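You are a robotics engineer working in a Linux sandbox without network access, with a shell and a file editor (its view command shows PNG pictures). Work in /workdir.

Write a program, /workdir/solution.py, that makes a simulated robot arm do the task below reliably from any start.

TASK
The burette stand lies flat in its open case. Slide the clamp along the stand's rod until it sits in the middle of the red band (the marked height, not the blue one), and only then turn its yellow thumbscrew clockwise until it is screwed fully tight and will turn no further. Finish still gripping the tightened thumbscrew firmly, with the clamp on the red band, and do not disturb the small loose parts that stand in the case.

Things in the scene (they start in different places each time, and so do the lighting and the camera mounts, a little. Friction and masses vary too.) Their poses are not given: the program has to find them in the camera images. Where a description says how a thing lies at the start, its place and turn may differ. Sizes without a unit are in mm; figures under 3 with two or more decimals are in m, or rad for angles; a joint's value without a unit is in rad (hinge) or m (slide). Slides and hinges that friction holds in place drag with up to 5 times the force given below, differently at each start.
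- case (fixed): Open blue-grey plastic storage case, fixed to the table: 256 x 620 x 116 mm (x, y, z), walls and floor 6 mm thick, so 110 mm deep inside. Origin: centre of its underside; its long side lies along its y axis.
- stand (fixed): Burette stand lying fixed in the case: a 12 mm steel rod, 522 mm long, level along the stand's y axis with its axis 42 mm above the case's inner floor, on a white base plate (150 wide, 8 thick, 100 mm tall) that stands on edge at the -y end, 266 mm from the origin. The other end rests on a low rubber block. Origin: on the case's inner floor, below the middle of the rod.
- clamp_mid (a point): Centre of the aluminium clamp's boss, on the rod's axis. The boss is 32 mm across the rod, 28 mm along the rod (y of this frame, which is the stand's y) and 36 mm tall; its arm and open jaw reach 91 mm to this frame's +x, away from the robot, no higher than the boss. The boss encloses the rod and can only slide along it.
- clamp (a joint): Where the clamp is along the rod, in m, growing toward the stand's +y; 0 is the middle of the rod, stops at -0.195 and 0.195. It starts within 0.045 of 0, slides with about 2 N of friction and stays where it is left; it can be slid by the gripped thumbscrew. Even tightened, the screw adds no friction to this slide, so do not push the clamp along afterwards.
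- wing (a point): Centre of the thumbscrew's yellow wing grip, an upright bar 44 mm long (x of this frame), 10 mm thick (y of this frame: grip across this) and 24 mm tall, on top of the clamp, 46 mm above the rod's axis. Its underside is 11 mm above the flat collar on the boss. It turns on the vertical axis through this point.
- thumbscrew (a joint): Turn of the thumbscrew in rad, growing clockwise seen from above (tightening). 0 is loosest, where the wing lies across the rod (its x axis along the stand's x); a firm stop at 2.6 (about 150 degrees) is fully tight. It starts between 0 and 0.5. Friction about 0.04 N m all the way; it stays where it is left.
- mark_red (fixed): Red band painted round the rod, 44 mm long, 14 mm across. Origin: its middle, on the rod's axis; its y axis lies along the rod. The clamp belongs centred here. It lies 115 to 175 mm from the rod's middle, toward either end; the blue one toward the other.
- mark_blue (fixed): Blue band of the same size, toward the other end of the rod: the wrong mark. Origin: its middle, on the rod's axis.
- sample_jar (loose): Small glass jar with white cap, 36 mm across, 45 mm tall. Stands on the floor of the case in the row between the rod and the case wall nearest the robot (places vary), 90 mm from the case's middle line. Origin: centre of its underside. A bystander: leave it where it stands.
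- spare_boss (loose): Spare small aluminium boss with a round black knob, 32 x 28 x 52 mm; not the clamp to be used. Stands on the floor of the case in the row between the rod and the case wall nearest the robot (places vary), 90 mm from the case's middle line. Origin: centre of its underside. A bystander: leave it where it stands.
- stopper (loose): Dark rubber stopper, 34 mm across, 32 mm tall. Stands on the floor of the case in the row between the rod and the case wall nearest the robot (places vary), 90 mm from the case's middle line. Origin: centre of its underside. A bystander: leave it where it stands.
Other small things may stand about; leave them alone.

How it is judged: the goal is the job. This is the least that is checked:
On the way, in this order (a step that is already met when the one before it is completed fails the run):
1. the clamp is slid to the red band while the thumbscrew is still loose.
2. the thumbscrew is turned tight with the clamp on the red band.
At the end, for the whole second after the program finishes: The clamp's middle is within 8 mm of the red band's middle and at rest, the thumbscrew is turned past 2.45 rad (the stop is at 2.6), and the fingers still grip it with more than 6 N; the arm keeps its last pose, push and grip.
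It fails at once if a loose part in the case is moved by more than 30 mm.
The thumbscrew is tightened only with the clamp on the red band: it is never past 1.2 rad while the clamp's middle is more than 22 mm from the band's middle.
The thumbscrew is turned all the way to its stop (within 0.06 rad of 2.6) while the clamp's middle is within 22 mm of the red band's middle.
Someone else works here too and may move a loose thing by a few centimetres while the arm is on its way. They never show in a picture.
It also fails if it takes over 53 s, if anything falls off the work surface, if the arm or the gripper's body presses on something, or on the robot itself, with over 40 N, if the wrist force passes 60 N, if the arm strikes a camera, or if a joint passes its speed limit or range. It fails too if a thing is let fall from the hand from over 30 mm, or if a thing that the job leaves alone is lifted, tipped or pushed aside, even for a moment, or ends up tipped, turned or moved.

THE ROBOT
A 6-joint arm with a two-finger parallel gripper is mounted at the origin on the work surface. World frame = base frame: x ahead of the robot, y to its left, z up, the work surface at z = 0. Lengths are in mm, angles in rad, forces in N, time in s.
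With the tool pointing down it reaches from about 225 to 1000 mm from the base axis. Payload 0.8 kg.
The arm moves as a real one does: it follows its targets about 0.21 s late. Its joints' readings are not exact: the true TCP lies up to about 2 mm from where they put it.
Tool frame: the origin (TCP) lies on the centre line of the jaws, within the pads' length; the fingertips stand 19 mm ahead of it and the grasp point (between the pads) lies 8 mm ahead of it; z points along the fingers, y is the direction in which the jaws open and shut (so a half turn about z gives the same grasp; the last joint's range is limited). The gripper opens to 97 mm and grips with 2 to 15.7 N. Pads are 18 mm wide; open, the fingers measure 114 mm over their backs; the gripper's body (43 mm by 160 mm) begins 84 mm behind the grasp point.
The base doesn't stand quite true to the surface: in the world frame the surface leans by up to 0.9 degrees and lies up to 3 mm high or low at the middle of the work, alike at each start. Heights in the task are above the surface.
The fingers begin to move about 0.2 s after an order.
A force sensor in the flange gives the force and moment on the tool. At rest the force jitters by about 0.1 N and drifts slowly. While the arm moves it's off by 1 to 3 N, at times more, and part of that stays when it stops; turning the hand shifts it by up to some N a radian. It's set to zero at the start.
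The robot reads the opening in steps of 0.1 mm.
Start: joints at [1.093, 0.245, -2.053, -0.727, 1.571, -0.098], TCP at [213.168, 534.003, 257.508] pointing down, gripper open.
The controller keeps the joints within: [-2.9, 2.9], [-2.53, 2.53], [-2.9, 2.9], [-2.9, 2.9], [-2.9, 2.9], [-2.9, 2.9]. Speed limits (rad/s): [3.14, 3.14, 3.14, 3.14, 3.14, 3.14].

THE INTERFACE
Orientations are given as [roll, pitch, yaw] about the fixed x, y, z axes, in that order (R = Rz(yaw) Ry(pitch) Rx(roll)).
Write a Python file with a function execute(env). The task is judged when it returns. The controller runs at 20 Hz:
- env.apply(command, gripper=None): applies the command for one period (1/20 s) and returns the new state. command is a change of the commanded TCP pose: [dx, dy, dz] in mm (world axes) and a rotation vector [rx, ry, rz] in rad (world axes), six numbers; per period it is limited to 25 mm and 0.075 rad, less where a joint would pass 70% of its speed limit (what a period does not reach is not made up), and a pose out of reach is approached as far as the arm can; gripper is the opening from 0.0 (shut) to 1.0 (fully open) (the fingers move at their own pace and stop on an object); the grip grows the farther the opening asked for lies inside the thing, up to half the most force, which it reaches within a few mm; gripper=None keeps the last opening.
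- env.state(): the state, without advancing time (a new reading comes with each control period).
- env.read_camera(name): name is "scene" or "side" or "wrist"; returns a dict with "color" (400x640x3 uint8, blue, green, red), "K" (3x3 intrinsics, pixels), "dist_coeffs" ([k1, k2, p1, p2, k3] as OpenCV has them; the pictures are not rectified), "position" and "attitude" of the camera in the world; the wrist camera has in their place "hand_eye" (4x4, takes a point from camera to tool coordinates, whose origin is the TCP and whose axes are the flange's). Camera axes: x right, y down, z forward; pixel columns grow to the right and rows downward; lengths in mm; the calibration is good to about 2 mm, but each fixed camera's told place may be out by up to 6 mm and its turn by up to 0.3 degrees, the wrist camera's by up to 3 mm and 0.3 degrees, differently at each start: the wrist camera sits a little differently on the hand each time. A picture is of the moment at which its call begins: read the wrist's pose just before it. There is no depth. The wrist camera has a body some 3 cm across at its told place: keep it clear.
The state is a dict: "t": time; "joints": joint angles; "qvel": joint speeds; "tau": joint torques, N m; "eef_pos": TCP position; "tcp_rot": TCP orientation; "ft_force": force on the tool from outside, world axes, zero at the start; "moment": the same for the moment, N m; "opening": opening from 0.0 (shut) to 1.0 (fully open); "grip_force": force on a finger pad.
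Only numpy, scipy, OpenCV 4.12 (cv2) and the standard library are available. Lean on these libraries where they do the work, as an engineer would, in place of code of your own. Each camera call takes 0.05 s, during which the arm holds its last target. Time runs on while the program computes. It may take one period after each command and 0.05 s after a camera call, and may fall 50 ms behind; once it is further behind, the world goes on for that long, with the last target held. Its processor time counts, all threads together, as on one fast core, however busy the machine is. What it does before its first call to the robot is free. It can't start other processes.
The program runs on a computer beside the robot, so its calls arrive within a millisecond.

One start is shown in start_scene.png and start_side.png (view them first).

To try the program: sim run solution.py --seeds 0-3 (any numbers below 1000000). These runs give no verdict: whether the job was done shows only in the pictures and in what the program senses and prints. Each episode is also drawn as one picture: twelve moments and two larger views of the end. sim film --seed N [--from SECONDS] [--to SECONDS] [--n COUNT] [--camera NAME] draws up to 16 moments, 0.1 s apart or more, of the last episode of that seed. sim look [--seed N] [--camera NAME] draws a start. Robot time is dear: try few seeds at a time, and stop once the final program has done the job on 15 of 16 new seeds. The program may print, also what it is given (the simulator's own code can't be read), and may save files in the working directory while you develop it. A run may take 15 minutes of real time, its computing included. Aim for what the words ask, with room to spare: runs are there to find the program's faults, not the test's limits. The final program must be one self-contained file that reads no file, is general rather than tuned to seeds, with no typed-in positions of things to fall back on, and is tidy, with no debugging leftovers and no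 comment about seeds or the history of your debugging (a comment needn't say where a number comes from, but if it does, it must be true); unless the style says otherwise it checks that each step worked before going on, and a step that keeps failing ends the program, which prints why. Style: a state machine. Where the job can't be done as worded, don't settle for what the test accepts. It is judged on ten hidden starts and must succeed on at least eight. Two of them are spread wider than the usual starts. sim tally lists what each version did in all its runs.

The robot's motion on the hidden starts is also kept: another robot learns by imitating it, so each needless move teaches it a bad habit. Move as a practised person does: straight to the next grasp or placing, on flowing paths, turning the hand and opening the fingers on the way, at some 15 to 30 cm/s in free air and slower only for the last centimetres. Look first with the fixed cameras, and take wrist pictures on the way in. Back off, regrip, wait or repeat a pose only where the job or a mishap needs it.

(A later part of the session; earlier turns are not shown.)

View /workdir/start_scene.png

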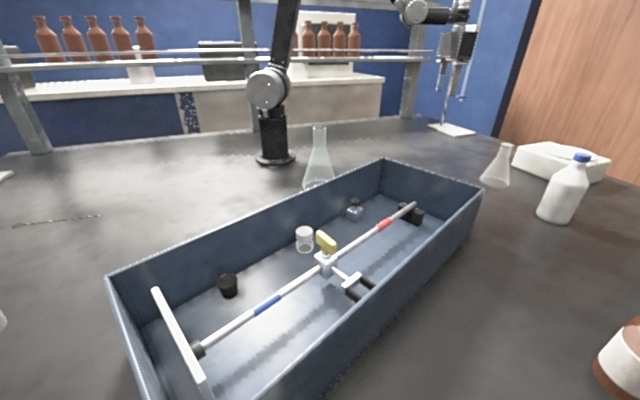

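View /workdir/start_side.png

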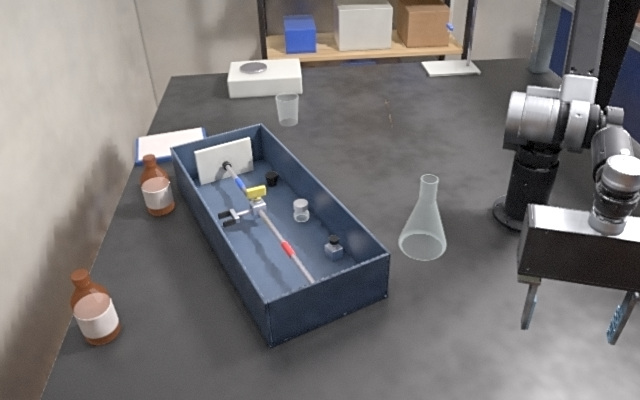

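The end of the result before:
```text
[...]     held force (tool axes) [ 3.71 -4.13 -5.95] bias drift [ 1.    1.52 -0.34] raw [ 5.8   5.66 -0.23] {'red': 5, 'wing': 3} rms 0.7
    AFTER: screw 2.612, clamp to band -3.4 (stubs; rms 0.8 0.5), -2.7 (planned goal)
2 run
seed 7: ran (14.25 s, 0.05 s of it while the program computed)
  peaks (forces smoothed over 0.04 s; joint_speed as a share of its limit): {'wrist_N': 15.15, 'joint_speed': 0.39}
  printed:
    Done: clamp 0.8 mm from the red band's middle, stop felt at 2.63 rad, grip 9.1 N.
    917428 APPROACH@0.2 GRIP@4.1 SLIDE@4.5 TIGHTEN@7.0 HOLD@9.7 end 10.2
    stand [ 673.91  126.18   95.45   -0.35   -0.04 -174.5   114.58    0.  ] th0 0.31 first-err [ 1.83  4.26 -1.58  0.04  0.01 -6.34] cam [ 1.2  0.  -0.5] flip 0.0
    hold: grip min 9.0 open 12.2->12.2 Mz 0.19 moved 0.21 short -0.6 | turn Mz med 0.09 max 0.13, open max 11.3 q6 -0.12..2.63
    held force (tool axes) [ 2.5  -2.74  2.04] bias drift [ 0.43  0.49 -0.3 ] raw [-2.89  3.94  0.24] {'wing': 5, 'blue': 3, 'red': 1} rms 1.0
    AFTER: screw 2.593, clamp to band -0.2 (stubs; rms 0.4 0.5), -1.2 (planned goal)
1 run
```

```bash
cd /workdir; cat solution.py; awk 'length>102' solution.py
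```

```bash
cd /workdir; sim run solution.py --seeds 200-207 | grep -v printed
```

```text
"""Slide the burette clamp to the red band, then screw its thumbscrew tight.

    LOOK -> APPROACH -> GRIP -> SLIDE -> TIGHTEN -> HOLD

REGRIP leads back to GRIP when the wrist runs out of travel before the screw is
tight; RESEAT does so when the wing was missed or has slipped.
Lengths are in mm, angles in rad, forces in N, moments in N m.
"""
from collections import Counter, deque, namedtuple
from enum import Enum, auto
from itertools import product

import cv2
import numpy as np
from scipy.optimize import least_squares
from scipy.spatial.transform import Rotation

# The robot
PERIOD = 0.05
LAG = 0.21
FULL_OPENING = 97.0
FINGERTIP = 19.0
PAD_WIDTH = 18.0
WRIST_LIMIT = 2.87

# The stand
ROD_HEIGHT = 48.0
WING_ABOVE_ROD = 46.0
WING_HEIGHT = ROD_HEIGHT + WING_ABOVE_ROD
WING_SIZE = np.array([44.0, 10.0, 24.0])
SCREW_STOP = 2.6

# The motion
GRASP_HEIGHT = 13.0     # TCP above the wing's centre; keeps the tips off the hub below it
CLEAR_HEIGHT = 45.0     # TCP above the wing's centre with the tips clear of its top
APPROACH_OPENING = 40.0
SWING_OPENING = 62.0    # lets the jaws turn freely round the wing
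TRAVEL_SPEED = 280.0
SLIDE_SPEED = 130.0
TURN_SPEED = 1.2
FEEL_SPEED = 0.25       # of the turn, while feeling for the stop
STOP_OVERTURN = 0.13    # wrist travel past the stop that feeling it may take

# The checks
ON_BAND = 4.0
FIRM_GRIP = 7.0
FORCE_LIMIT = 40.0
MAX_TRIES = 3


class Failure(Exception):
    """A step cannot be completed."""


def rot_z(angle):
    c, s = np.cos(angle), np.sin(angle)
    return np.array([[c, -s, 0.0], [s, c, 0.0], [0.0, 0.0, 1.0]])


def pose_matrix(position, attitude):
    pose = np.eye(4)
    pose[:3] = np.c_[Rotation.from_euler("xyz", attitude).as_matrix(), position]
    return pose


def ease(u):
    u = np.clip(u, 0.0, 1.0)
    return u * u * (3 - 2 * u)


def limit_norm(vector, most):
    return vector * min(1.0, most / max(np.linalg.norm(vector), 1e-9))


def dead_band(value, width):
    return value - np.clip(value, -width, width)


# ---------------------------------------------------------------- perception

# HSV ranges with red and blue swapped, so that red does not straddle hue zero.
COLOURS = {"wing": ((84, 42, 50), (103, 255, 255)),
           "red": ((117, 55, 50), (130, 255, 255)),
           "blue": ((3, 115, 80), (14, 255, 255))}
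EDGE_LOSS = 0.6         # pixels by which a colour mask falls short of the true outline

# A convex outline is described by how far it reaches in each of these directions.
ANGLES = np.linspace(0, 2 * np.pi, 24, endpoint=False)
CIRCLE = np.c_[np.cos(ANGLES), np.sin(ANGLES)]

# Shapes are hulls of spheres (x, y, z, radius): the rounded wing with the yellow
# hub under it, and the upper half of a band.
ROUNDING = 3.0
WING_SHAPE = np.array(
    [[*(WING_SIZE / 2 - ROUNDING) * signs, ROUNDING] for signs in product((-1, 1), repeat=3)]
    + [[9.3 * c, 9.3 * s, -15.0, 0.0] for c, s in CIRCLE])
BAND_SHAPE = np.array([[7 * c, y, 7 * s, 0.0] for c, s in CIRCLE[:13] for y in (-22, 22)])

# A patch of colour. Its place assumes the known height; its weight is area times brightness.
Blob = namedtuple("Blob", "view kind reach place weight")


class View:
    """A picture, with the camera's pose (4 x 4) and that pose's rate of change."""

    def __init__(self, shot, pose, pose_rate=0.0):
        self.K, self.distortion = shot["K"], shot["dist_coeffs"]
        self.focal = self.K[0, 0]
        self.pose, self.pose_rate = pose, pose_rate
        self.rotation, self.position = pose[:3, :3], pose[:3, 3]
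        self.hsv = cv2.cvtColor(shot["color"], cv2.COLOR_RGB2HSV)

    def blobs(self, kind):
        """Patches of the right colour and size that lie wholly in the picture."""
        mask = cv2.inRange(self.hsv, *COLOURS[kind])
        mask = cv2.morphologyEx(mask, cv2.MORPH_CLOSE, np.ones((3, 3), np.uint8))
        drop = self.position[2] - (WING_HEIGHT if kind == "wing" else ROD_HEIGHT)
        found = []
        for outline in cv2.findContours(mask, cv2.RETR_EXTERNAL, cv2.CHAIN_APPROX_SIMPLE)[0]:
            x, y, w, h = cv2.boundingRect(outline)
            pixels = cv2.contourArea(outline)
            if pixels < 6 or min(x, y, mask.shape[1] - x - w, mask.shape[0] - y - h) < 3:
                continue
            points = cv2.undistortPoints(outline.astype(float), self.K, self.distortion)[:, 0]
            centre, radius = cv2.minEnclosingCircle(np.float32(points * self.focal))
            ray = self.rotation @ [*centre, self.focal]
            if ray[2] >= 0:
                continue
            mm_per_pixel = -drop / ray[2]
            if 15 < 2 * radius * mm_per_pixel < 70:
                box = np.s_[y:y + h, x:x + w]
                brightness = cv2.mean(self.hsv[box], mask[box])[2] / 255
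                found.append(Blob(self, kind, (points @ CIRCLE.T).max(0),
                                  self.position + ray * mm_per_pixel,
                                  pixels * mm_per_pixel ** 2 * brightness))
        return found


class Stand:
    """Where the wing, the rod and the bands are, before the clamp is moved.

    The parameters are the wing's centre and yaw, the rod's yaw, the distances
    along the rod from the wing to the red and the blue band, and the delay by
    which motion blur makes a picture trail the camera's pose.
    """

    def __init__(self, params):
        self.params = np.array(params, float)
        self.wing = self.params[:3]
        self.wing_yaw, self.yaw, self.to_red, self.to_blue, self.delay = self.params[3:]
        self.across, self.along, _ = rot_z(self.yaw).T
        self.goal = self.wing + self.to_red * self.along

    def centre(self, kind):
        if kind == "wing":
            return self.wing
        distance = self.to_red if kind == "red" else self.to_blue
        return self.wing + distance * self.along - [0, 0, WING_ABOVE_ROD]

    def misfit(self, blob):
        """Pixels by which the expected outline passes the seen one, per direction."""
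        shape, yaw = (WING_SHAPE, self.wing_yaw) if blob.kind == "wing" else (BAND_SHAPE, self.yaw)
        view = blob.view
        pose = view.pose - self.delay * view.pose_rate
        seen = (shape[:, :3] @ rot_z(yaw).T + self.centre(blob.kind) - pose[:3, 3]) @ pose[:3, :3]
        reach = ((seen[:, :2] @ CIRCLE.T + shape[:, 3:]) / seen[:, 2:]).max(0)
        return view.focal * (reach - blob.reach) - EDGE_LOSS

    def match(self, view, kinds):
        """The blobs of a view that are the wing or a whole band."""
        matches = []
        for kind in kinds:
            near = []
            for blob in view.blobs(kind):
                offset = blob.place - self.centre(kind)
                mm_per_pixel = np.linalg.norm(blob.place - view.position) / view.focal
                size_error = np.abs(self.misfit(blob).reshape(2, -1).sum(0)).max() * mm_per_pixel
                if (abs(offset @ self.across) < 30
                        and abs(offset @ self.along) < (90 if kind == "blue" else 35)
                        and size_error < (20 if kind == "wing" else 5.5)):
                    near.append(blob)
            if near:
                matches.append(max(near, key=lambda blob: blob.weight))
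        return matches

    def refined(self, blobs):
        """The stand that best explains the outlines of the blobs."""
        scale = np.array([1, 1, 1, 0.02, 0.005, 1, 1, 0.003])

        def residuals(params):
            stand = Stand(params)
            priors = np.r_[(stand.wing[2] - WING_HEIGHT) / 2, stand.delay / 0.01,
                           0.01 * (params - self.params) / scale]
            # Lighting swells or shrinks a mask all round, so that part of a misfit counts less.
            return np.concatenate([m - 0.7 * m.mean() for m in map(stand.misfit, blobs)] + [priors])

        return Stand(least_squares(residuals, self.params, x_scale=scale, loss="soft_l1",
                                   ftol=1e-3, max_nfev=12).x)


def find_stand(views):
    """First estimate from the fixed cameras: a yellow wing with a red band a slide away."""
    wings, reds = ([blob for view in views for blob in view.blobs(kind)
                    if 225 < np.hypot(*blob.place[:2]) < 1000] for kind in ("wing", "red"))

    def evidence(blob, others):
        return sum(min(other.weight, 350) for other in others
                   if np.linalg.norm(other.place - blob.place) < 35)

    pairs = [(wing, red) for wing, red in product(wings, reds)
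             if 50 < np.linalg.norm((red.place - wing.place)[:2]) < 245]
    if not pairs:
        return None
    wing, red = max(pairs, key=lambda pair: evidence(pair[0], wings) + evidence(pair[1], reds)
                    + 0.1 * (pair[0].weight + pair[1].weight))
    dx, dy, _ = red.place - wing.place
    to_red = np.copysign(np.hypot(dx, dy), dy)
    yaw = np.arcsin(-dx / to_red)
    stand = Stand([*wing.place, yaw - 0.25, yaw, to_red, to_red - np.copysign(290, to_red), 0.0])
    return stand.refined(stand.match(wing.view, COLOURS))


def camera_shift(shot, opening):
    """How far the wrist camera sits from its told place, from the pads' edges in its picture."""
    hand_eye, half = shot["hand_eye"], PAD_WIDTH / 2 - 0.2

    def project(points):
        seen = (points - hand_eye[:3, 3]) @ hand_eye[:3, :3] @ shot["K"].T
        return seen[..., :2] / seen[..., 2:]

    face, back, tip, root = opening / 2, opening / 2 + 2.8, FINGERTIP - 0.7, -30.0
    edges = np.array([[(-half, face, root), (-half, face, tip - 2)],
                      [(half, back, root), (half, back, tip - 2)],
                      [(1 - half, face, tip), (half - 1, face, tip)],
                      [(half, back, FINGERTIP), (half, back + 5, FINGERTIP)]])
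    edges = np.concatenate([edges, edges * [1, -1, 1]])
    lab = cv2.cvtColor(shot["color"], cv2.COLOR_BGR2Lab) * np.float32([1, 4, 4])
    lab = cv2.GaussianBlur(lab, (0, 0), 0.7)
    offsets = np.arange(-24, 24, 0.25)
    shifts = np.mgrid[-6:6:41j, -6:6:41j, -5:5:21j].reshape(3, -1).T
    score = np.zeros(len(shifts))
    for start, end in edges:
        points = np.linspace(start, end, 12)
        pixels = project(points)
        du, dv = pixels[-1] - pixels[0]
        normal = np.array([dv, -du]) / np.hypot(du, dv)
        strip = np.float32(pixels[:, None] + offsets[:, None] * normal)
        profile = cv2.remap(lab, strip, None, cv2.INTER_LINEAR).mean(0)
        contrast = np.sqrt(np.linalg.norm(np.gradient(profile, axis=0), axis=1))
        pixels_per_mm = [(project(points - axis) - pixels).mean(0) @ normal for axis in np.eye(3)]
        score += np.interp(shifts @ pixels_per_mm, offsets, contrast)
    return shifts[score.argmax()]


# --------------------------------------------------------------------- robot

class Arm:
    """The arm with its tool pointing down: a commanded position and yaw, and its readings."""

    def __init__(self, env):
        self.env = env
        self.state = self.previous = env.state()
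        self.target = self.position.copy()
        self.target_yaw = self.state["tcp_rot"][2]
        base, wrist = self.state["joints"][[0, 5]]
        self.side_offset = self.position @ rot_z(base)[:, 1]
        self.wrist_zero = wrist - base + self.target_yaw
        self.camera_shift = np.zeros(3)
        self.start_yaw = self.target_yaw
        self.turning_bias, self.fixed_bias = np.zeros(3), np.zeros(3)

    @property
    def position(self):
        return self.state["eef_pos"]

    @property
    def yaw(self):
        return np.unwrap([self.target_yaw, self.state["tcp_rot"][2]])[1]

    @property
    def opening(self):
        return self.state["opening"] * FULL_OPENING

    @property
    def force(self):
        return self.state["ft_force"] - rot_z(self.yaw) @ self.turning_bias - self.fixed_bias

    def tare(self):
        """With the jaws empty, split the force reading into a fixed and a turning part."""
        reading, turned = self.state["ft_force"], rot_z(self.yaw) - rot_z(self.start_yaw)
        self.turning_bias = np.linalg.solve(turned.T @ turned + 0.5 * np.eye(3), turned.T @ reading)
        self.fixed_bias = reading - rot_z(self.yaw) @ self.turning_bias

    def yaw_range(self, position):
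        """The least and greatest tool yaw that the last joint allows at a position."""
        x, y, _ = position
        middle = np.arctan2(y, x) - np.arcsin(self.side_offset / np.hypot(x, y)) + self.wrist_zero
        return middle - WRIST_LIMIT, middle + WRIST_LIMIT

    def step(self, position, yaw, opening=None):
        """Head for a pose for one period, within what the controller carries out in full."""
        shift = limit_norm(position - self.target, 20.0)
        yaw = np.clip(yaw, *self.yaw_range(self.target + shift))
        turn = np.clip(yaw - self.target_yaw, -0.07, 0.07)
        self.previous = self.state
        self.state = self.env.apply([*shift, 0.0, 0.0, turn],
                                    None if opening is None else opening / FULL_OPENING)
        self.target = self.target + shift
        self.target_yaw += turn

    def move(self, position, yaw):
        start, start_yaw = self.target, self.target_yaw
        seconds = max(0.4 + np.linalg.norm(position - start) / 200, 1.1 * abs(yaw - start_yaw))
        for share in ease(np.linspace(0, 1, round(seconds / PERIOD) + 1)[1:]):
            self.step(start + share * (position - start), start_yaw + share * (yaw - start_yaw))

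    def hold_until(self, done, seconds, opening=None):
        for _ in range(round(seconds / PERIOD)):
            self.step(self.target, self.target_yaw, opening)
            if done():
                return True
        return False

    def fixed_view(self, name):
        shot = self.env.read_camera(name)
        return View(shot, pose_matrix(shot["position"], shot["attitude"]))

    def wrist_view(self):
        state = self.env.state()
        shot = self.env.read_camera("wrist")
        hand_eye = pose_matrix(self.camera_shift, np.zeros(3)) @ shot["hand_eye"]
        now, before = (pose_matrix(s["eef_pos"], s["tcp_rot"]) @ hand_eye
                       for s in (state, self.previous))
        return View(shot, now, (now - before) / (state["t"] - self.previous["t"]))

    def calibrate_camera(self):
        self.camera_shift = camera_shift(self.env.read_camera("wrist"), self.opening)


def approach_path(start, wing):
    """One point per period: level over the bench, curving down inside the case onto the wing."""
    corner = np.array([*wing[:2], start[2]])
    bend = corner + limit_norm(start - corner, 260.0)
    u = np.linspace(0.01, 1, 50)[:, None]
    curve = (1 - u) ** 2 * bend + 2 * u * (1 - u) * corner + u ** 2 * (wing + [0, 0, CLEAR_HEIGHT])
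    points = np.vstack([start, curve, wing + [0, 0, GRASP_HEIGHT]])
    lengths = np.r_[0, np.linalg.norm(np.diff(points, axis=0), axis=1).cumsum()]
    done, speed, stations = 0.0, 0.0, []
    while done < lengths[-1]:
        allowed = np.interp(lengths[-1] - done, [0, 15, 60, 220], [25, 65, 120, TRAVEL_SPEED])
        speed = min(speed + 600 * PERIOD, allowed)
        done += speed * PERIOD
        stations.append(done)
    return np.column_stack([np.interp(stations, lengths, axis) for axis in points.T])


# ------------------------------------------------------------- state machine

class State(Enum):
    LOOK = auto()
    APPROACH = auto()
    GRIP = auto()
    RESEAT = auto()
    SLIDE = auto()
    TIGHTEN = auto()
    REGRIP = auto()
    HOLD = auto()
    DONE = auto()


class Job:
    """Each state is the method of its name, which returns the next state."""

    def __init__(self, env):
        self.arm = Arm(env)
        self.state = State.LOOK
        self.stand = None
        self.blobs = []             # what the wrist camera has seen of the stand
        self.flip = 0.0             # tool yaw less wing yaw: none or a half turn

    def run(self):
        visits = Counter()
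        while self.state is not State.DONE:
            visits[self.state] += 1
            if visits[self.state] > MAX_TRIES:
                raise Failure(f"it did not work in {MAX_TRIES} tries")
            self.state = getattr(self, self.state.name.lower())()

    # Helpers

    def observe(self, kinds):
        """Refine the stand with one more wrist picture."""
        found = self.stand.match(self.arm.wrist_view(), kinds)
        if found:
            self.blobs += found
            self.stand = self.stand.refined(self.blobs)

    def has_seen(self, *kinds):
        return any(blob.kind in kinds for blob in self.blobs)

    def choose_grasp(self):
        """Turn the hand half round if the wrist would otherwise run out before the screw's stop."""
        stand = self.stand
        least, most = self.arm.yaw_range(stand.goal)
        runs_out = stand.yaw - SCREW_STOP - STOP_OVERTURN < least
        can_flip = stand.wing_yaw + np.pi + 0.08 < min(most, self.arm.yaw_range(stand.wing)[1])
        self.flip = np.pi if runs_out and can_flip else 0.0

    def holds_wing(self):
        return (self.arm.state["grip_force"] > FIRM_GRIP
                and self.arm.opening > WING_SIZE[1] - 2 and self.twist() < 0.5)

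    def short_of_band(self):
        return (self.stand.goal - self.arm.position) @ self.stand.along

    def twist(self):
        """How far the wing lags the hand, from how far it has wedged the jaws apart."""
        angles = np.linspace(0, 1, 21)
        openings = (WING_SIZE[1] + PAD_WIDTH * np.sin(angles)) / np.cos(angles)
        return np.interp(self.arm.opening, openings, angles)

    def wing_yaw(self):
        return self.arm.yaw - self.flip + self.twist()

    def give_way(self):
        """One period's yielding in the two directions in which the clamp cannot move."""
        force = self.arm.force
        if np.linalg.norm(force) > FORCE_LIMIT:
            raise Failure("the clamp resists with too much force")
        sideways = 0.8 * dead_band(force @ self.stand.across, 1.5)
        upward = 0.2 * dead_band(force[2], 2.0)
        return PERIOD * (sideways * self.stand.across + [0, 0, upward])

    # States

    def look(self):
        self.stand = find_stand([self.arm.fixed_view("scene"), self.arm.fixed_view("side")])
        if self.stand is None:
            print("The fixed cameras do not show the wing and the red band.")
            return State.LOOK
        self.arm.calibrate_camera()
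        self.choose_grasp()
        return State.APPROACH

    def approach(self):
        """One sweep down to the wing, steered by wrist pictures taken on the way in."""
        arm, first = self.arm, self.stand
        path = approach_path(arm.target, first.wing)
        turn = first.wing_yaw + self.flip - arm.target_yaw
        yaws = arm.target_yaw + turn * ease(np.linspace(0, 1.35, len(path)))
        correction, next_picture = np.zeros(4), 0
        for i, (point, yaw) in enumerate(zip(path, yaws)):
            offset = arm.position - self.stand.wing
            if i >= next_picture and np.hypot(*offset[:2]) < 130 and offset[2] > CLEAR_HEIGHT:
                self.observe(COLOURS)
                next_picture = i + 5
            if (point[2] - first.wing[2] < CLEAR_HEIGHT - 5
                    and not (self.has_seen("wing") and self.has_seen("red", "blue"))):
                print("The wrist camera did not find the wing and a band on the way in.")
                return State.RESEAT
            correction += 0.3 * ((self.stand.params - first.params)[:4] - correction)
            arm.step(point + correction[:3], yaw + correction[3], APPROACH_OPENING)
        return State.GRIP

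    def grip(self):
        arm = self.arm
        arm.hold_until(lambda: arm.opening < APPROACH_OPENING - 5, 1.0, opening=0.0)
        arm.tare()
        arm.hold_until(lambda: self.holds_wing() and self.twist() < 0.06, 0.5)
        if not self.holds_wing() or self.twist() > 0.2:
            print(f"The jaws did not close flat on the wing (opening {arm.opening:.1f} mm).")
            return State.RESEAT
        return State.SLIDE if abs(self.short_of_band()) > ON_BAND else State.TIGHTEN

    def slide(self):
        arm = self.arm
        began, start, full_way = arm.state["t"], arm.position, abs(self.short_of_band())
        seconds = 0.5 + 1.2 * full_way / SLIDE_SPEED
        offset = arm.target - start
        # A far band is out of the wrist camera's sight until the clamp nears it.
        pictures_at = [] if self.has_seen("red") else [95, 140]
        while (t := arm.state["t"] - began) < seconds or abs(self.short_of_band()) > 2.0:
            if not self.holds_wing():
                print("The wing slipped in the jaws while sliding.")
                return State.RESEAT
            if t > seconds + 3.0:
                raise Failure("the clamp does not reach the red band")
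            if pictures_at and abs(self.short_of_band()) < pictures_at[-1]:
                pictures_at.pop()
                self.observe(["red"])
            along = self.stand.along
            way = ((self.stand.goal - start) @ along) * along
            # The arm gives under the clamp's friction, so its target has to lead it.
            due = ease((t - LAG * np.linspace(0.5, 1.6, 3)) / seconds).mean()
            behind = (start + way * due - arm.position) @ along
            offset = offset + 2.0 * PERIOD * dead_band(behind, 0.7) * along + self.give_way()
            arm.step(start + way * ease((t + PERIOD) / seconds) + offset, arm.target_yaw)
        if not self.has_seen("red"):
            raise Failure("the wrist camera never found the red band")
        return State.TIGHTEN

    def tighten(self):
        """Turn clockwise until the stop is felt: the moment rises and the jaws start to wedge."""
        arm, stand = self.arm, self.stand
        push = 0.0
        running = deque(maxlen=6)
        speed, time_at_limit = 0.0, 0.0
        while time_at_limit < 2 * LAG:
            if not self.holds_wing():
                print("The wing slipped in the jaws while turning.")
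                return State.RESEAT
            to_stop = self.wing_yaw() - (stand.yaw - SCREW_STOP)
            load = np.array([arm.state["moment"][2], self.twist()])
            if to_stop > 0.1 or not running:
                running.append(load)
            extra_moment, extra_twist = load - np.median(running, axis=0)
            target_to_stop = to_stop + arm.target_yaw - arm.yaw
            resists = extra_moment > 0.2 or (extra_moment > 0.03 and extra_twist > 0.04)
            if resists and to_stop < 0.1 and (target_to_stop < -0.03 or extra_twist > 0.15):
                return State.HOLD
            if to_stop < -0.4:
                raise Failure("the thumbscrew turns on past where its stop should be")
            speed = min(speed + 4 * PERIOD,
                        np.interp(target_to_stop, [-0.02, 0.35], [FEEL_SPEED, TURN_SPEED]))
            # Let go of the lead left from sliding, and lean only against a drift off the band.
            push = np.clip(push + 1.5 * PERIOD * dead_band(self.short_of_band(), 0.7), -4, 4)
            shift = 0.25 * ((stand.goal - arm.target) @ stand.along + push)
            position = arm.target + self.give_way() + shift * stand.along
            yaw = arm.target_yaw - speed * PERIOD
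            arm.step(position, yaw)
            if yaw < arm.yaw_range(position)[0]:
                time_at_limit += PERIOD
        return State.REGRIP

    def regrip(self):
        """Open the jaws and swing them half a turn back round the wing."""
        arm = self.arm
        wing_yaw = self.wing_yaw()
        if not arm.hold_until(lambda: arm.opening > WING_SIZE[0] / 2, 1.0, SWING_OPENING):
            raise Failure("the jaws do not open")
        self.flip += np.pi
        arm.move(arm.target, wing_yaw + self.flip)
        return State.GRIP

    def reseat(self):
        """After a mishap: let go, rise, find the wing afresh and come down on it again."""
        arm, old = self.arm, self.stand
        slid = (arm.position - old.wing) @ old.along
        self.stand = Stand([*(old.wing + slid * old.along), arm.yaw - self.flip, old.yaw,
                            old.to_red - slid, old.to_blue - slid, old.delay])
        self.blobs = [blob for blob in self.blobs if blob.kind != "wing"]
        if not arm.hold_until(lambda: arm.opening > WING_SIZE[0], 1.0, SWING_OPENING):
            raise Failure("the jaws do not open")
        arm.move(self.stand.wing + [0, 0, 2 * CLEAR_HEIGHT], arm.target_yaw)
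        self.observe(COLOURS)
        if not (self.has_seen("wing") and self.has_seen("red", "blue")):
            raise Failure("the wrist camera does not find the wing and a band")
        self.choose_grasp()
        for height in (CLEAR_HEIGHT, GRASP_HEIGHT):
            arm.move(self.stand.wing + [0, 0, height], self.stand.wing_yaw + self.flip)
        return State.GRIP

    def hold(self):
        """Keep the grip and the turn against the stop, but ask for no further shift."""
        arm = self.arm
        arm.step(arm.position, arm.target_yaw)
        arm.hold_until(lambda: np.abs(arm.state["qvel"]).max() < 0.01, 1.0)
        if not self.holds_wing():
            print("The grip on the tightened thumbscrew is not firm.")
            return State.RESEAT
        if abs(self.short_of_band()) > ON_BAND:
            raise Failure("the clamp left the middle of the red band")
        print(f"Done: clamp {abs(self.short_of_band()):.1f} mm from the red band's middle, "
              f"stop felt at {self.stand.yaw - self.wing_yaw():.2f} rad, "
              f"grip {arm.state['grip_force']:.1f} N.")
        return State.DONE


def execute(env):
    cv2.setNumThreads(1)
    job = Job(env)
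    try:
        job.run()
    except Failure as why:
        print(f"Stopped in {job.state.name}: {why}.")
```

```text
seed 200: ran (16.41 s, 0.06 s of it while the program computed)
  peaks (forces smoothed over 0.04 s; joint_speed as a share of its limit): {'wrist_N': 19.19, 'joint_speed': 0.44}
    Done: clamp 0.6 mm from the red band's middle, stop felt at 2.64 rad, grip 9.0 N.
seed 201: ran (11.02 s, 0.07 s of it while the program computed)
  peaks (forces smoothed over 0.04 s; joint_speed as a share of its limit): {'wrist_N': 16.57, 'joint_speed': 0.39}
    Done: clamp 1.2 mm from the red band's middle, stop felt at 2.62 rad, grip 8.6 N.
seed 202: ran (11.02 s, 0.07 s of it while the program computed)
  peaks (forces smoothed over 0.04 s; joint_speed as a share of its limit): {'wrist_N': 17.74, 'joint_speed': 0.39}
    Done: clamp 0.1 mm from the red band's middle, stop felt at 2.64 rad, grip 8.8 N.
seed 203: ran (10.71 s, 0.06 s of it while the program computed)
  peaks (forces smoothed over 0.04 s; joint_speed as a share of its limit): {'wrist_N': 16.53, 'joint_speed': 0.39}
    Done: clamp 0.5 mm from the red band's middle, stop felt at 2.63 rad, grip 8.7 N.
seed 204: ran (11.0 s, 0.05 s of it while the program computed)
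  peaks (forces smoothed over 0.04 s; joint_speed as a share of its limit): {'wrist_N': 16.74, 'joint_speed': 0.39}
    Done: clamp 1.0 mm from the red band's middle, stop felt at 2.65 rad, grip 9.8 N.
seed 205: ran (10.95 s, 0.05 s of it while the program computed)
  peaks (forces smoothed over 0.04 s; joint_speed as a share of its limit): {'wrist_N': 18.56, 'joint_speed': 0.39}
    Done: clamp 0.2 mm from the red band's middle, stop felt at 2.64 rad, grip 9.6 N.
seed 206: ran (11.5 s, 0.05 s of it while the program computed)
  peaks (forces smoothed over 0.04 s; joint_speed as a share of its limit): {'wrist_N': 18.57, 'joint_speed': 0.39}
    Done: clamp 0.6 mm from the red band's middle, stop felt at 2.64 rad, grip 8.6 N.
seed 207: ran (10.96 s, 0.06 s of it while the program computed)
  peaks (forces smoothed over 0.04 s; joint_speed as a share of its limit): {'wrist_N': 13.95, 'joint_speed': 0.39}
    Done: clamp 0.1 mm from the red band's middle, stop felt at 2.62 rad, grip 8.7 N.
seed 200 drawn, picture: /workdir/pics/film_40_200.png
seed 201 drawn, picture: /workdir/pics/film_40_201.png
seed 202 drawn, picture: /workdir/pics/film_40_202.png
seed 203 drawn, picture: /workdir/pics/film_40_203.png
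seed 204 drawn, picture: /workdir/pics/film_40_204.png
seed 205 drawn, picture: /workdir/pics/film_40_205.png
seed 206 drawn, picture: /workdir/pics/film_40_206.png
seed 207 drawn, picture: /workdir/pics/film_40_207.png
8 run
```

```bash
cd /workdir; sim run solution.py --seeds 208-215 | grep -v -e printed -e drawn; python3 -c "
import cv2,glob,numpy as np
ims=[]
for s in range(200,216):
    im=cv2.imread(sorted(glob.glob('pics/film_*_%d.png'%s))[-1])[765:1125,110:570].copy();cv2.putText(im,str(s),(5,25),0,.8,(0,255,255),2);ims.append(im)
cv2.imwrite('m1.png',np.vstack([np.hstack(ims[i:i+4]) for i in range(0,16,4)]))"; sim tally
```

View /workdir/m1.png

View /workdir/pics/film_40_200.png

```text
seed 208: ran (16.75 s, 0.05 s of it while the program computed)
  peaks (forces smoothed over 0.04 s; joint_speed as a share of its limit): {'wrist_N': 19.94, 'joint_speed': 0.44}
    Done: clamp 1.0 mm from the red band's middle, stop felt at 2.65 rad, grip 10.0 N.
seed 209: ran (11.81 s, 0.06 s of it while the program computed)
  peaks (forces smoothed over 0.04 s; joint_speed as a share of its limit): {'wrist_N': 16.29, 'joint_speed': 0.41}
    Done: clamp 1.3 mm from the red band's middle, stop felt at 2.63 rad, grip 8.6 N.
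seed 210: ran (11.17 s, 0.07 s of it while the program computed)
  peaks (forces smoothed over 0.04 s; joint_speed as a share of its limit): {'wrist_N': 8.75, 'joint_speed': 0.46}
    Done: clamp 1.0 mm from the red band's middle, stop felt at 2.63 rad, grip 8.4 N.
seed 211: ran (11.41 s, 0.06 s of it while the program computed)
  peaks (forces smoothed over 0.04 s; joint_speed as a share of its limit): {'wrist_N': 16.74, 'joint_speed': 0.39}
    Done: clamp 1.1 mm from the red band's middle, stop felt at 2.62 rad, grip 8.5 N.
seed 212: ran (11.2 s, 0.05 s of it while the program computed)
  peaks (forces smoothed over 0.04 s; joint_speed as a share of its limit): {'wrist_N': 11.39, 'joint_speed': 0.39}
    Done: clamp 1.0 mm from the red band's middle, stop felt at 2.62 rad, grip 8.8 N.
seed 213: ran (11.11 s, 0.06 s of it while the program computed)
  peaks (forces smoothed over 0.04 s; joint_speed as a share of its limit): {'wrist_N': 22.24, 'joint_speed': 0.39}
    Done: clamp 1.0 mm from the red band's middle, stop felt at 2.63 rad, grip 8.9 N.
seed 214: ran (10.61 s, 0.06 s of it while the program computed)
  peaks (forces smoothed over 0.04 s; joint_speed as a share of its limit): {'wrist_N': 16.04, 'joint_speed': 0.39}
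    Done: clamp 1.0 mm from the red band's middle, stop felt at 2.63 rad, grip 8.7 N.
seed 215: ran (11.8 s, 0.05 s of it while the program computed)
  peaks (forces smoothed over 0.04 s; joint_speed as a share of its limit): {'wrist_N': 16.1, 'joint_speed': 0.39}
    Done: clamp 0.5 mm from the red band's middle, stop felt at 2.63 rad, grip 8.5 N.
8 run
version 1, probe.py: 6 runs, on seeds 0-5; peak wrist force 0 N, highest fall 0 mm, largest shift of a thing to be left alone 0 mm
version 2, exp1.py: 1 runs, on seeds 3; peak wrist force 49 N, highest fall 0 mm, largest shift of a thing to be left alone 0 mm
version 3, dev.py: 1 runs, on seeds 3; peak wrist force 19 N, highest fall 0 mm, largest shift of a thing to be left alone 0 mm
version 4, dev.py: 5 runs, on seeds 0-2,4-5; peak wrist force 32 N, highest fall 0 mm, largest shift of a thing to be left alone 0 mm
version 5, dev.py: 1 runs, on seeds 4; peak wrist force 32 N, highest fall 0 mm, largest shift of a thing to be left alone 0 mm
version 6, dev.py: 6 runs, on seeds 6-11; peak wrist force 22 N, highest fall 0 mm, largest shift of a thing to be left alone 0 mm
version 7, dev_forced.py: 1 runs, on seeds 8; peak wrist force 10 N, highest fall 0 mm, largest shift of a thing to be left alone 0 mm
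version 8, solution.py: 6 runs, on seeds 100-105; peak wrist force 24 N, highest fall 0 mm, largest shift of a thing to be left alone 0 mm
version 9, dev.py: 2 runs, on seeds 100-101; peak wrist force 12 N, highest fall 0 mm, largest shift of a thing to be left alone 0 mm
version 10, dev.py: 3 runs, on seeds 7,100-101; peak wrist force 15 N, highest fall 0 mm, largest shift of a thing to be left alone 0 mm
version 11, solution.py as it stands: 16 runs, on seeds 200-215; peak wrist force 22 N, highest fall 0 mm, largest shift of a thing to be left alone 0 mm
```

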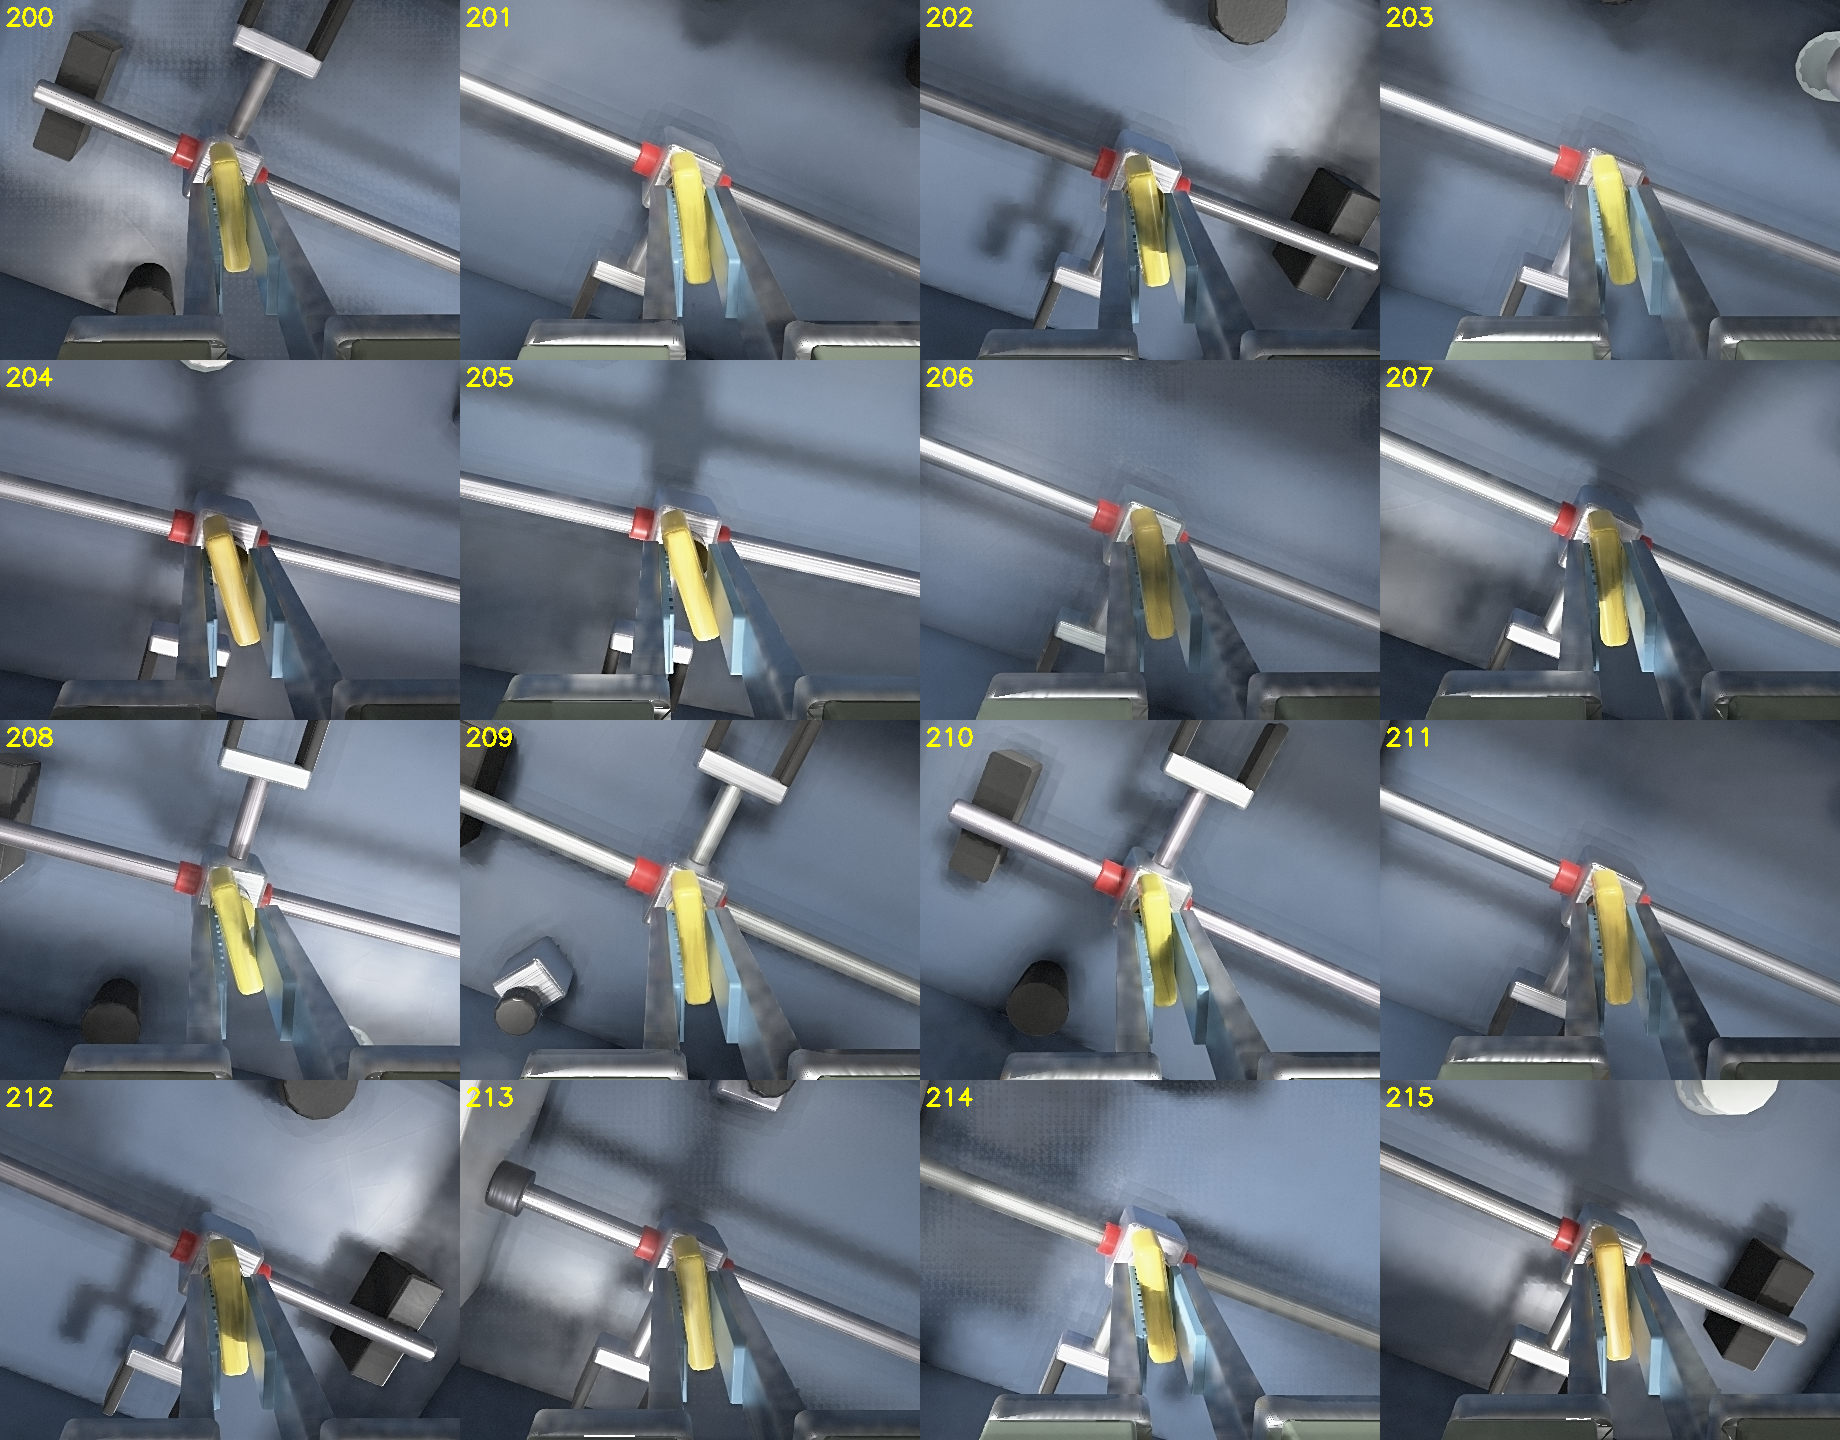

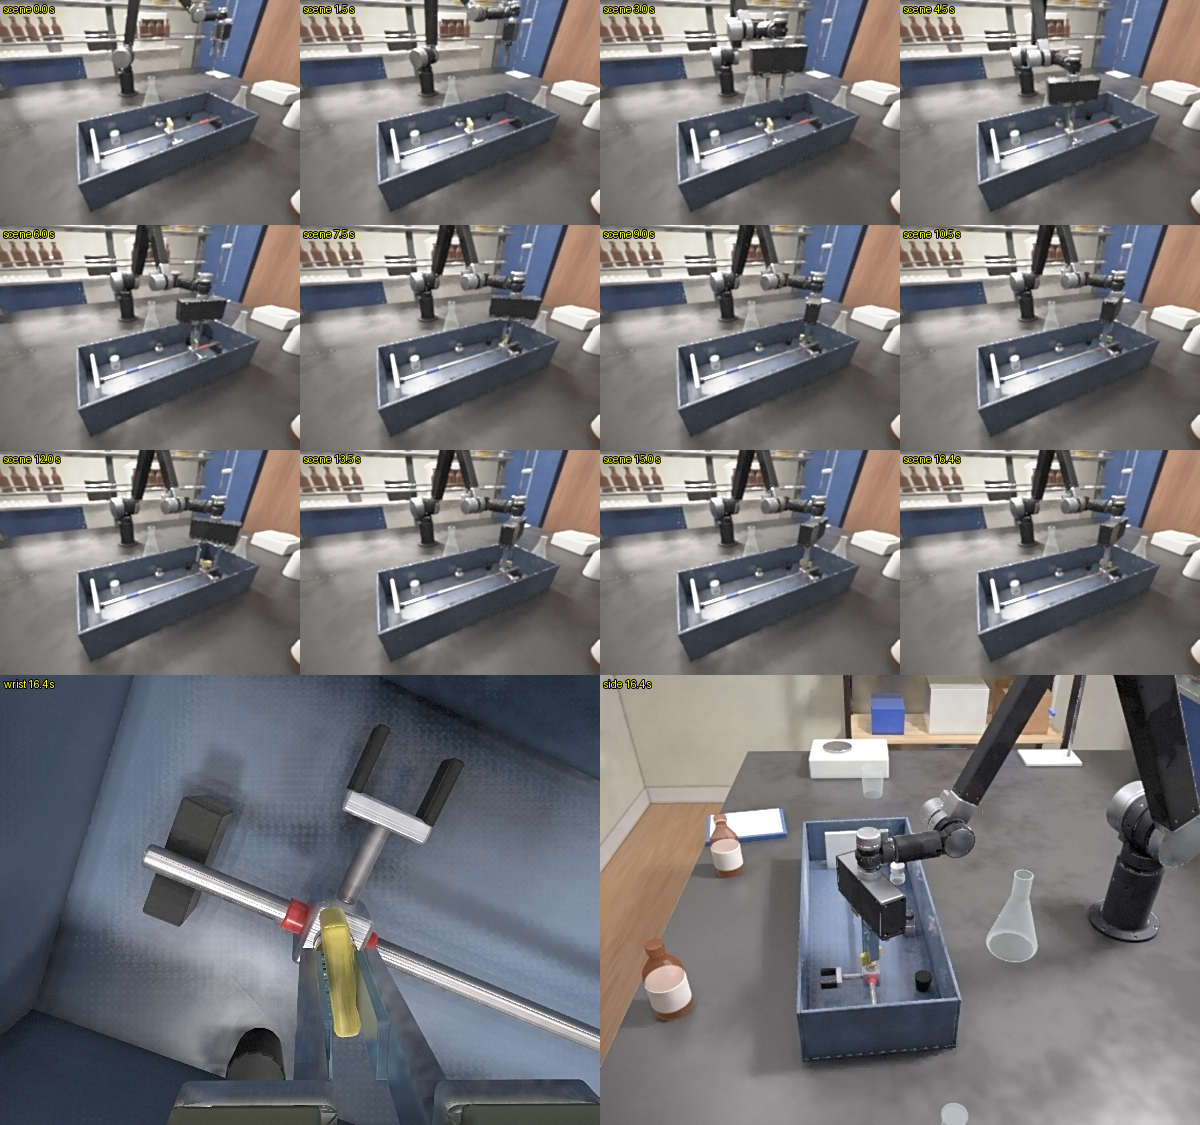

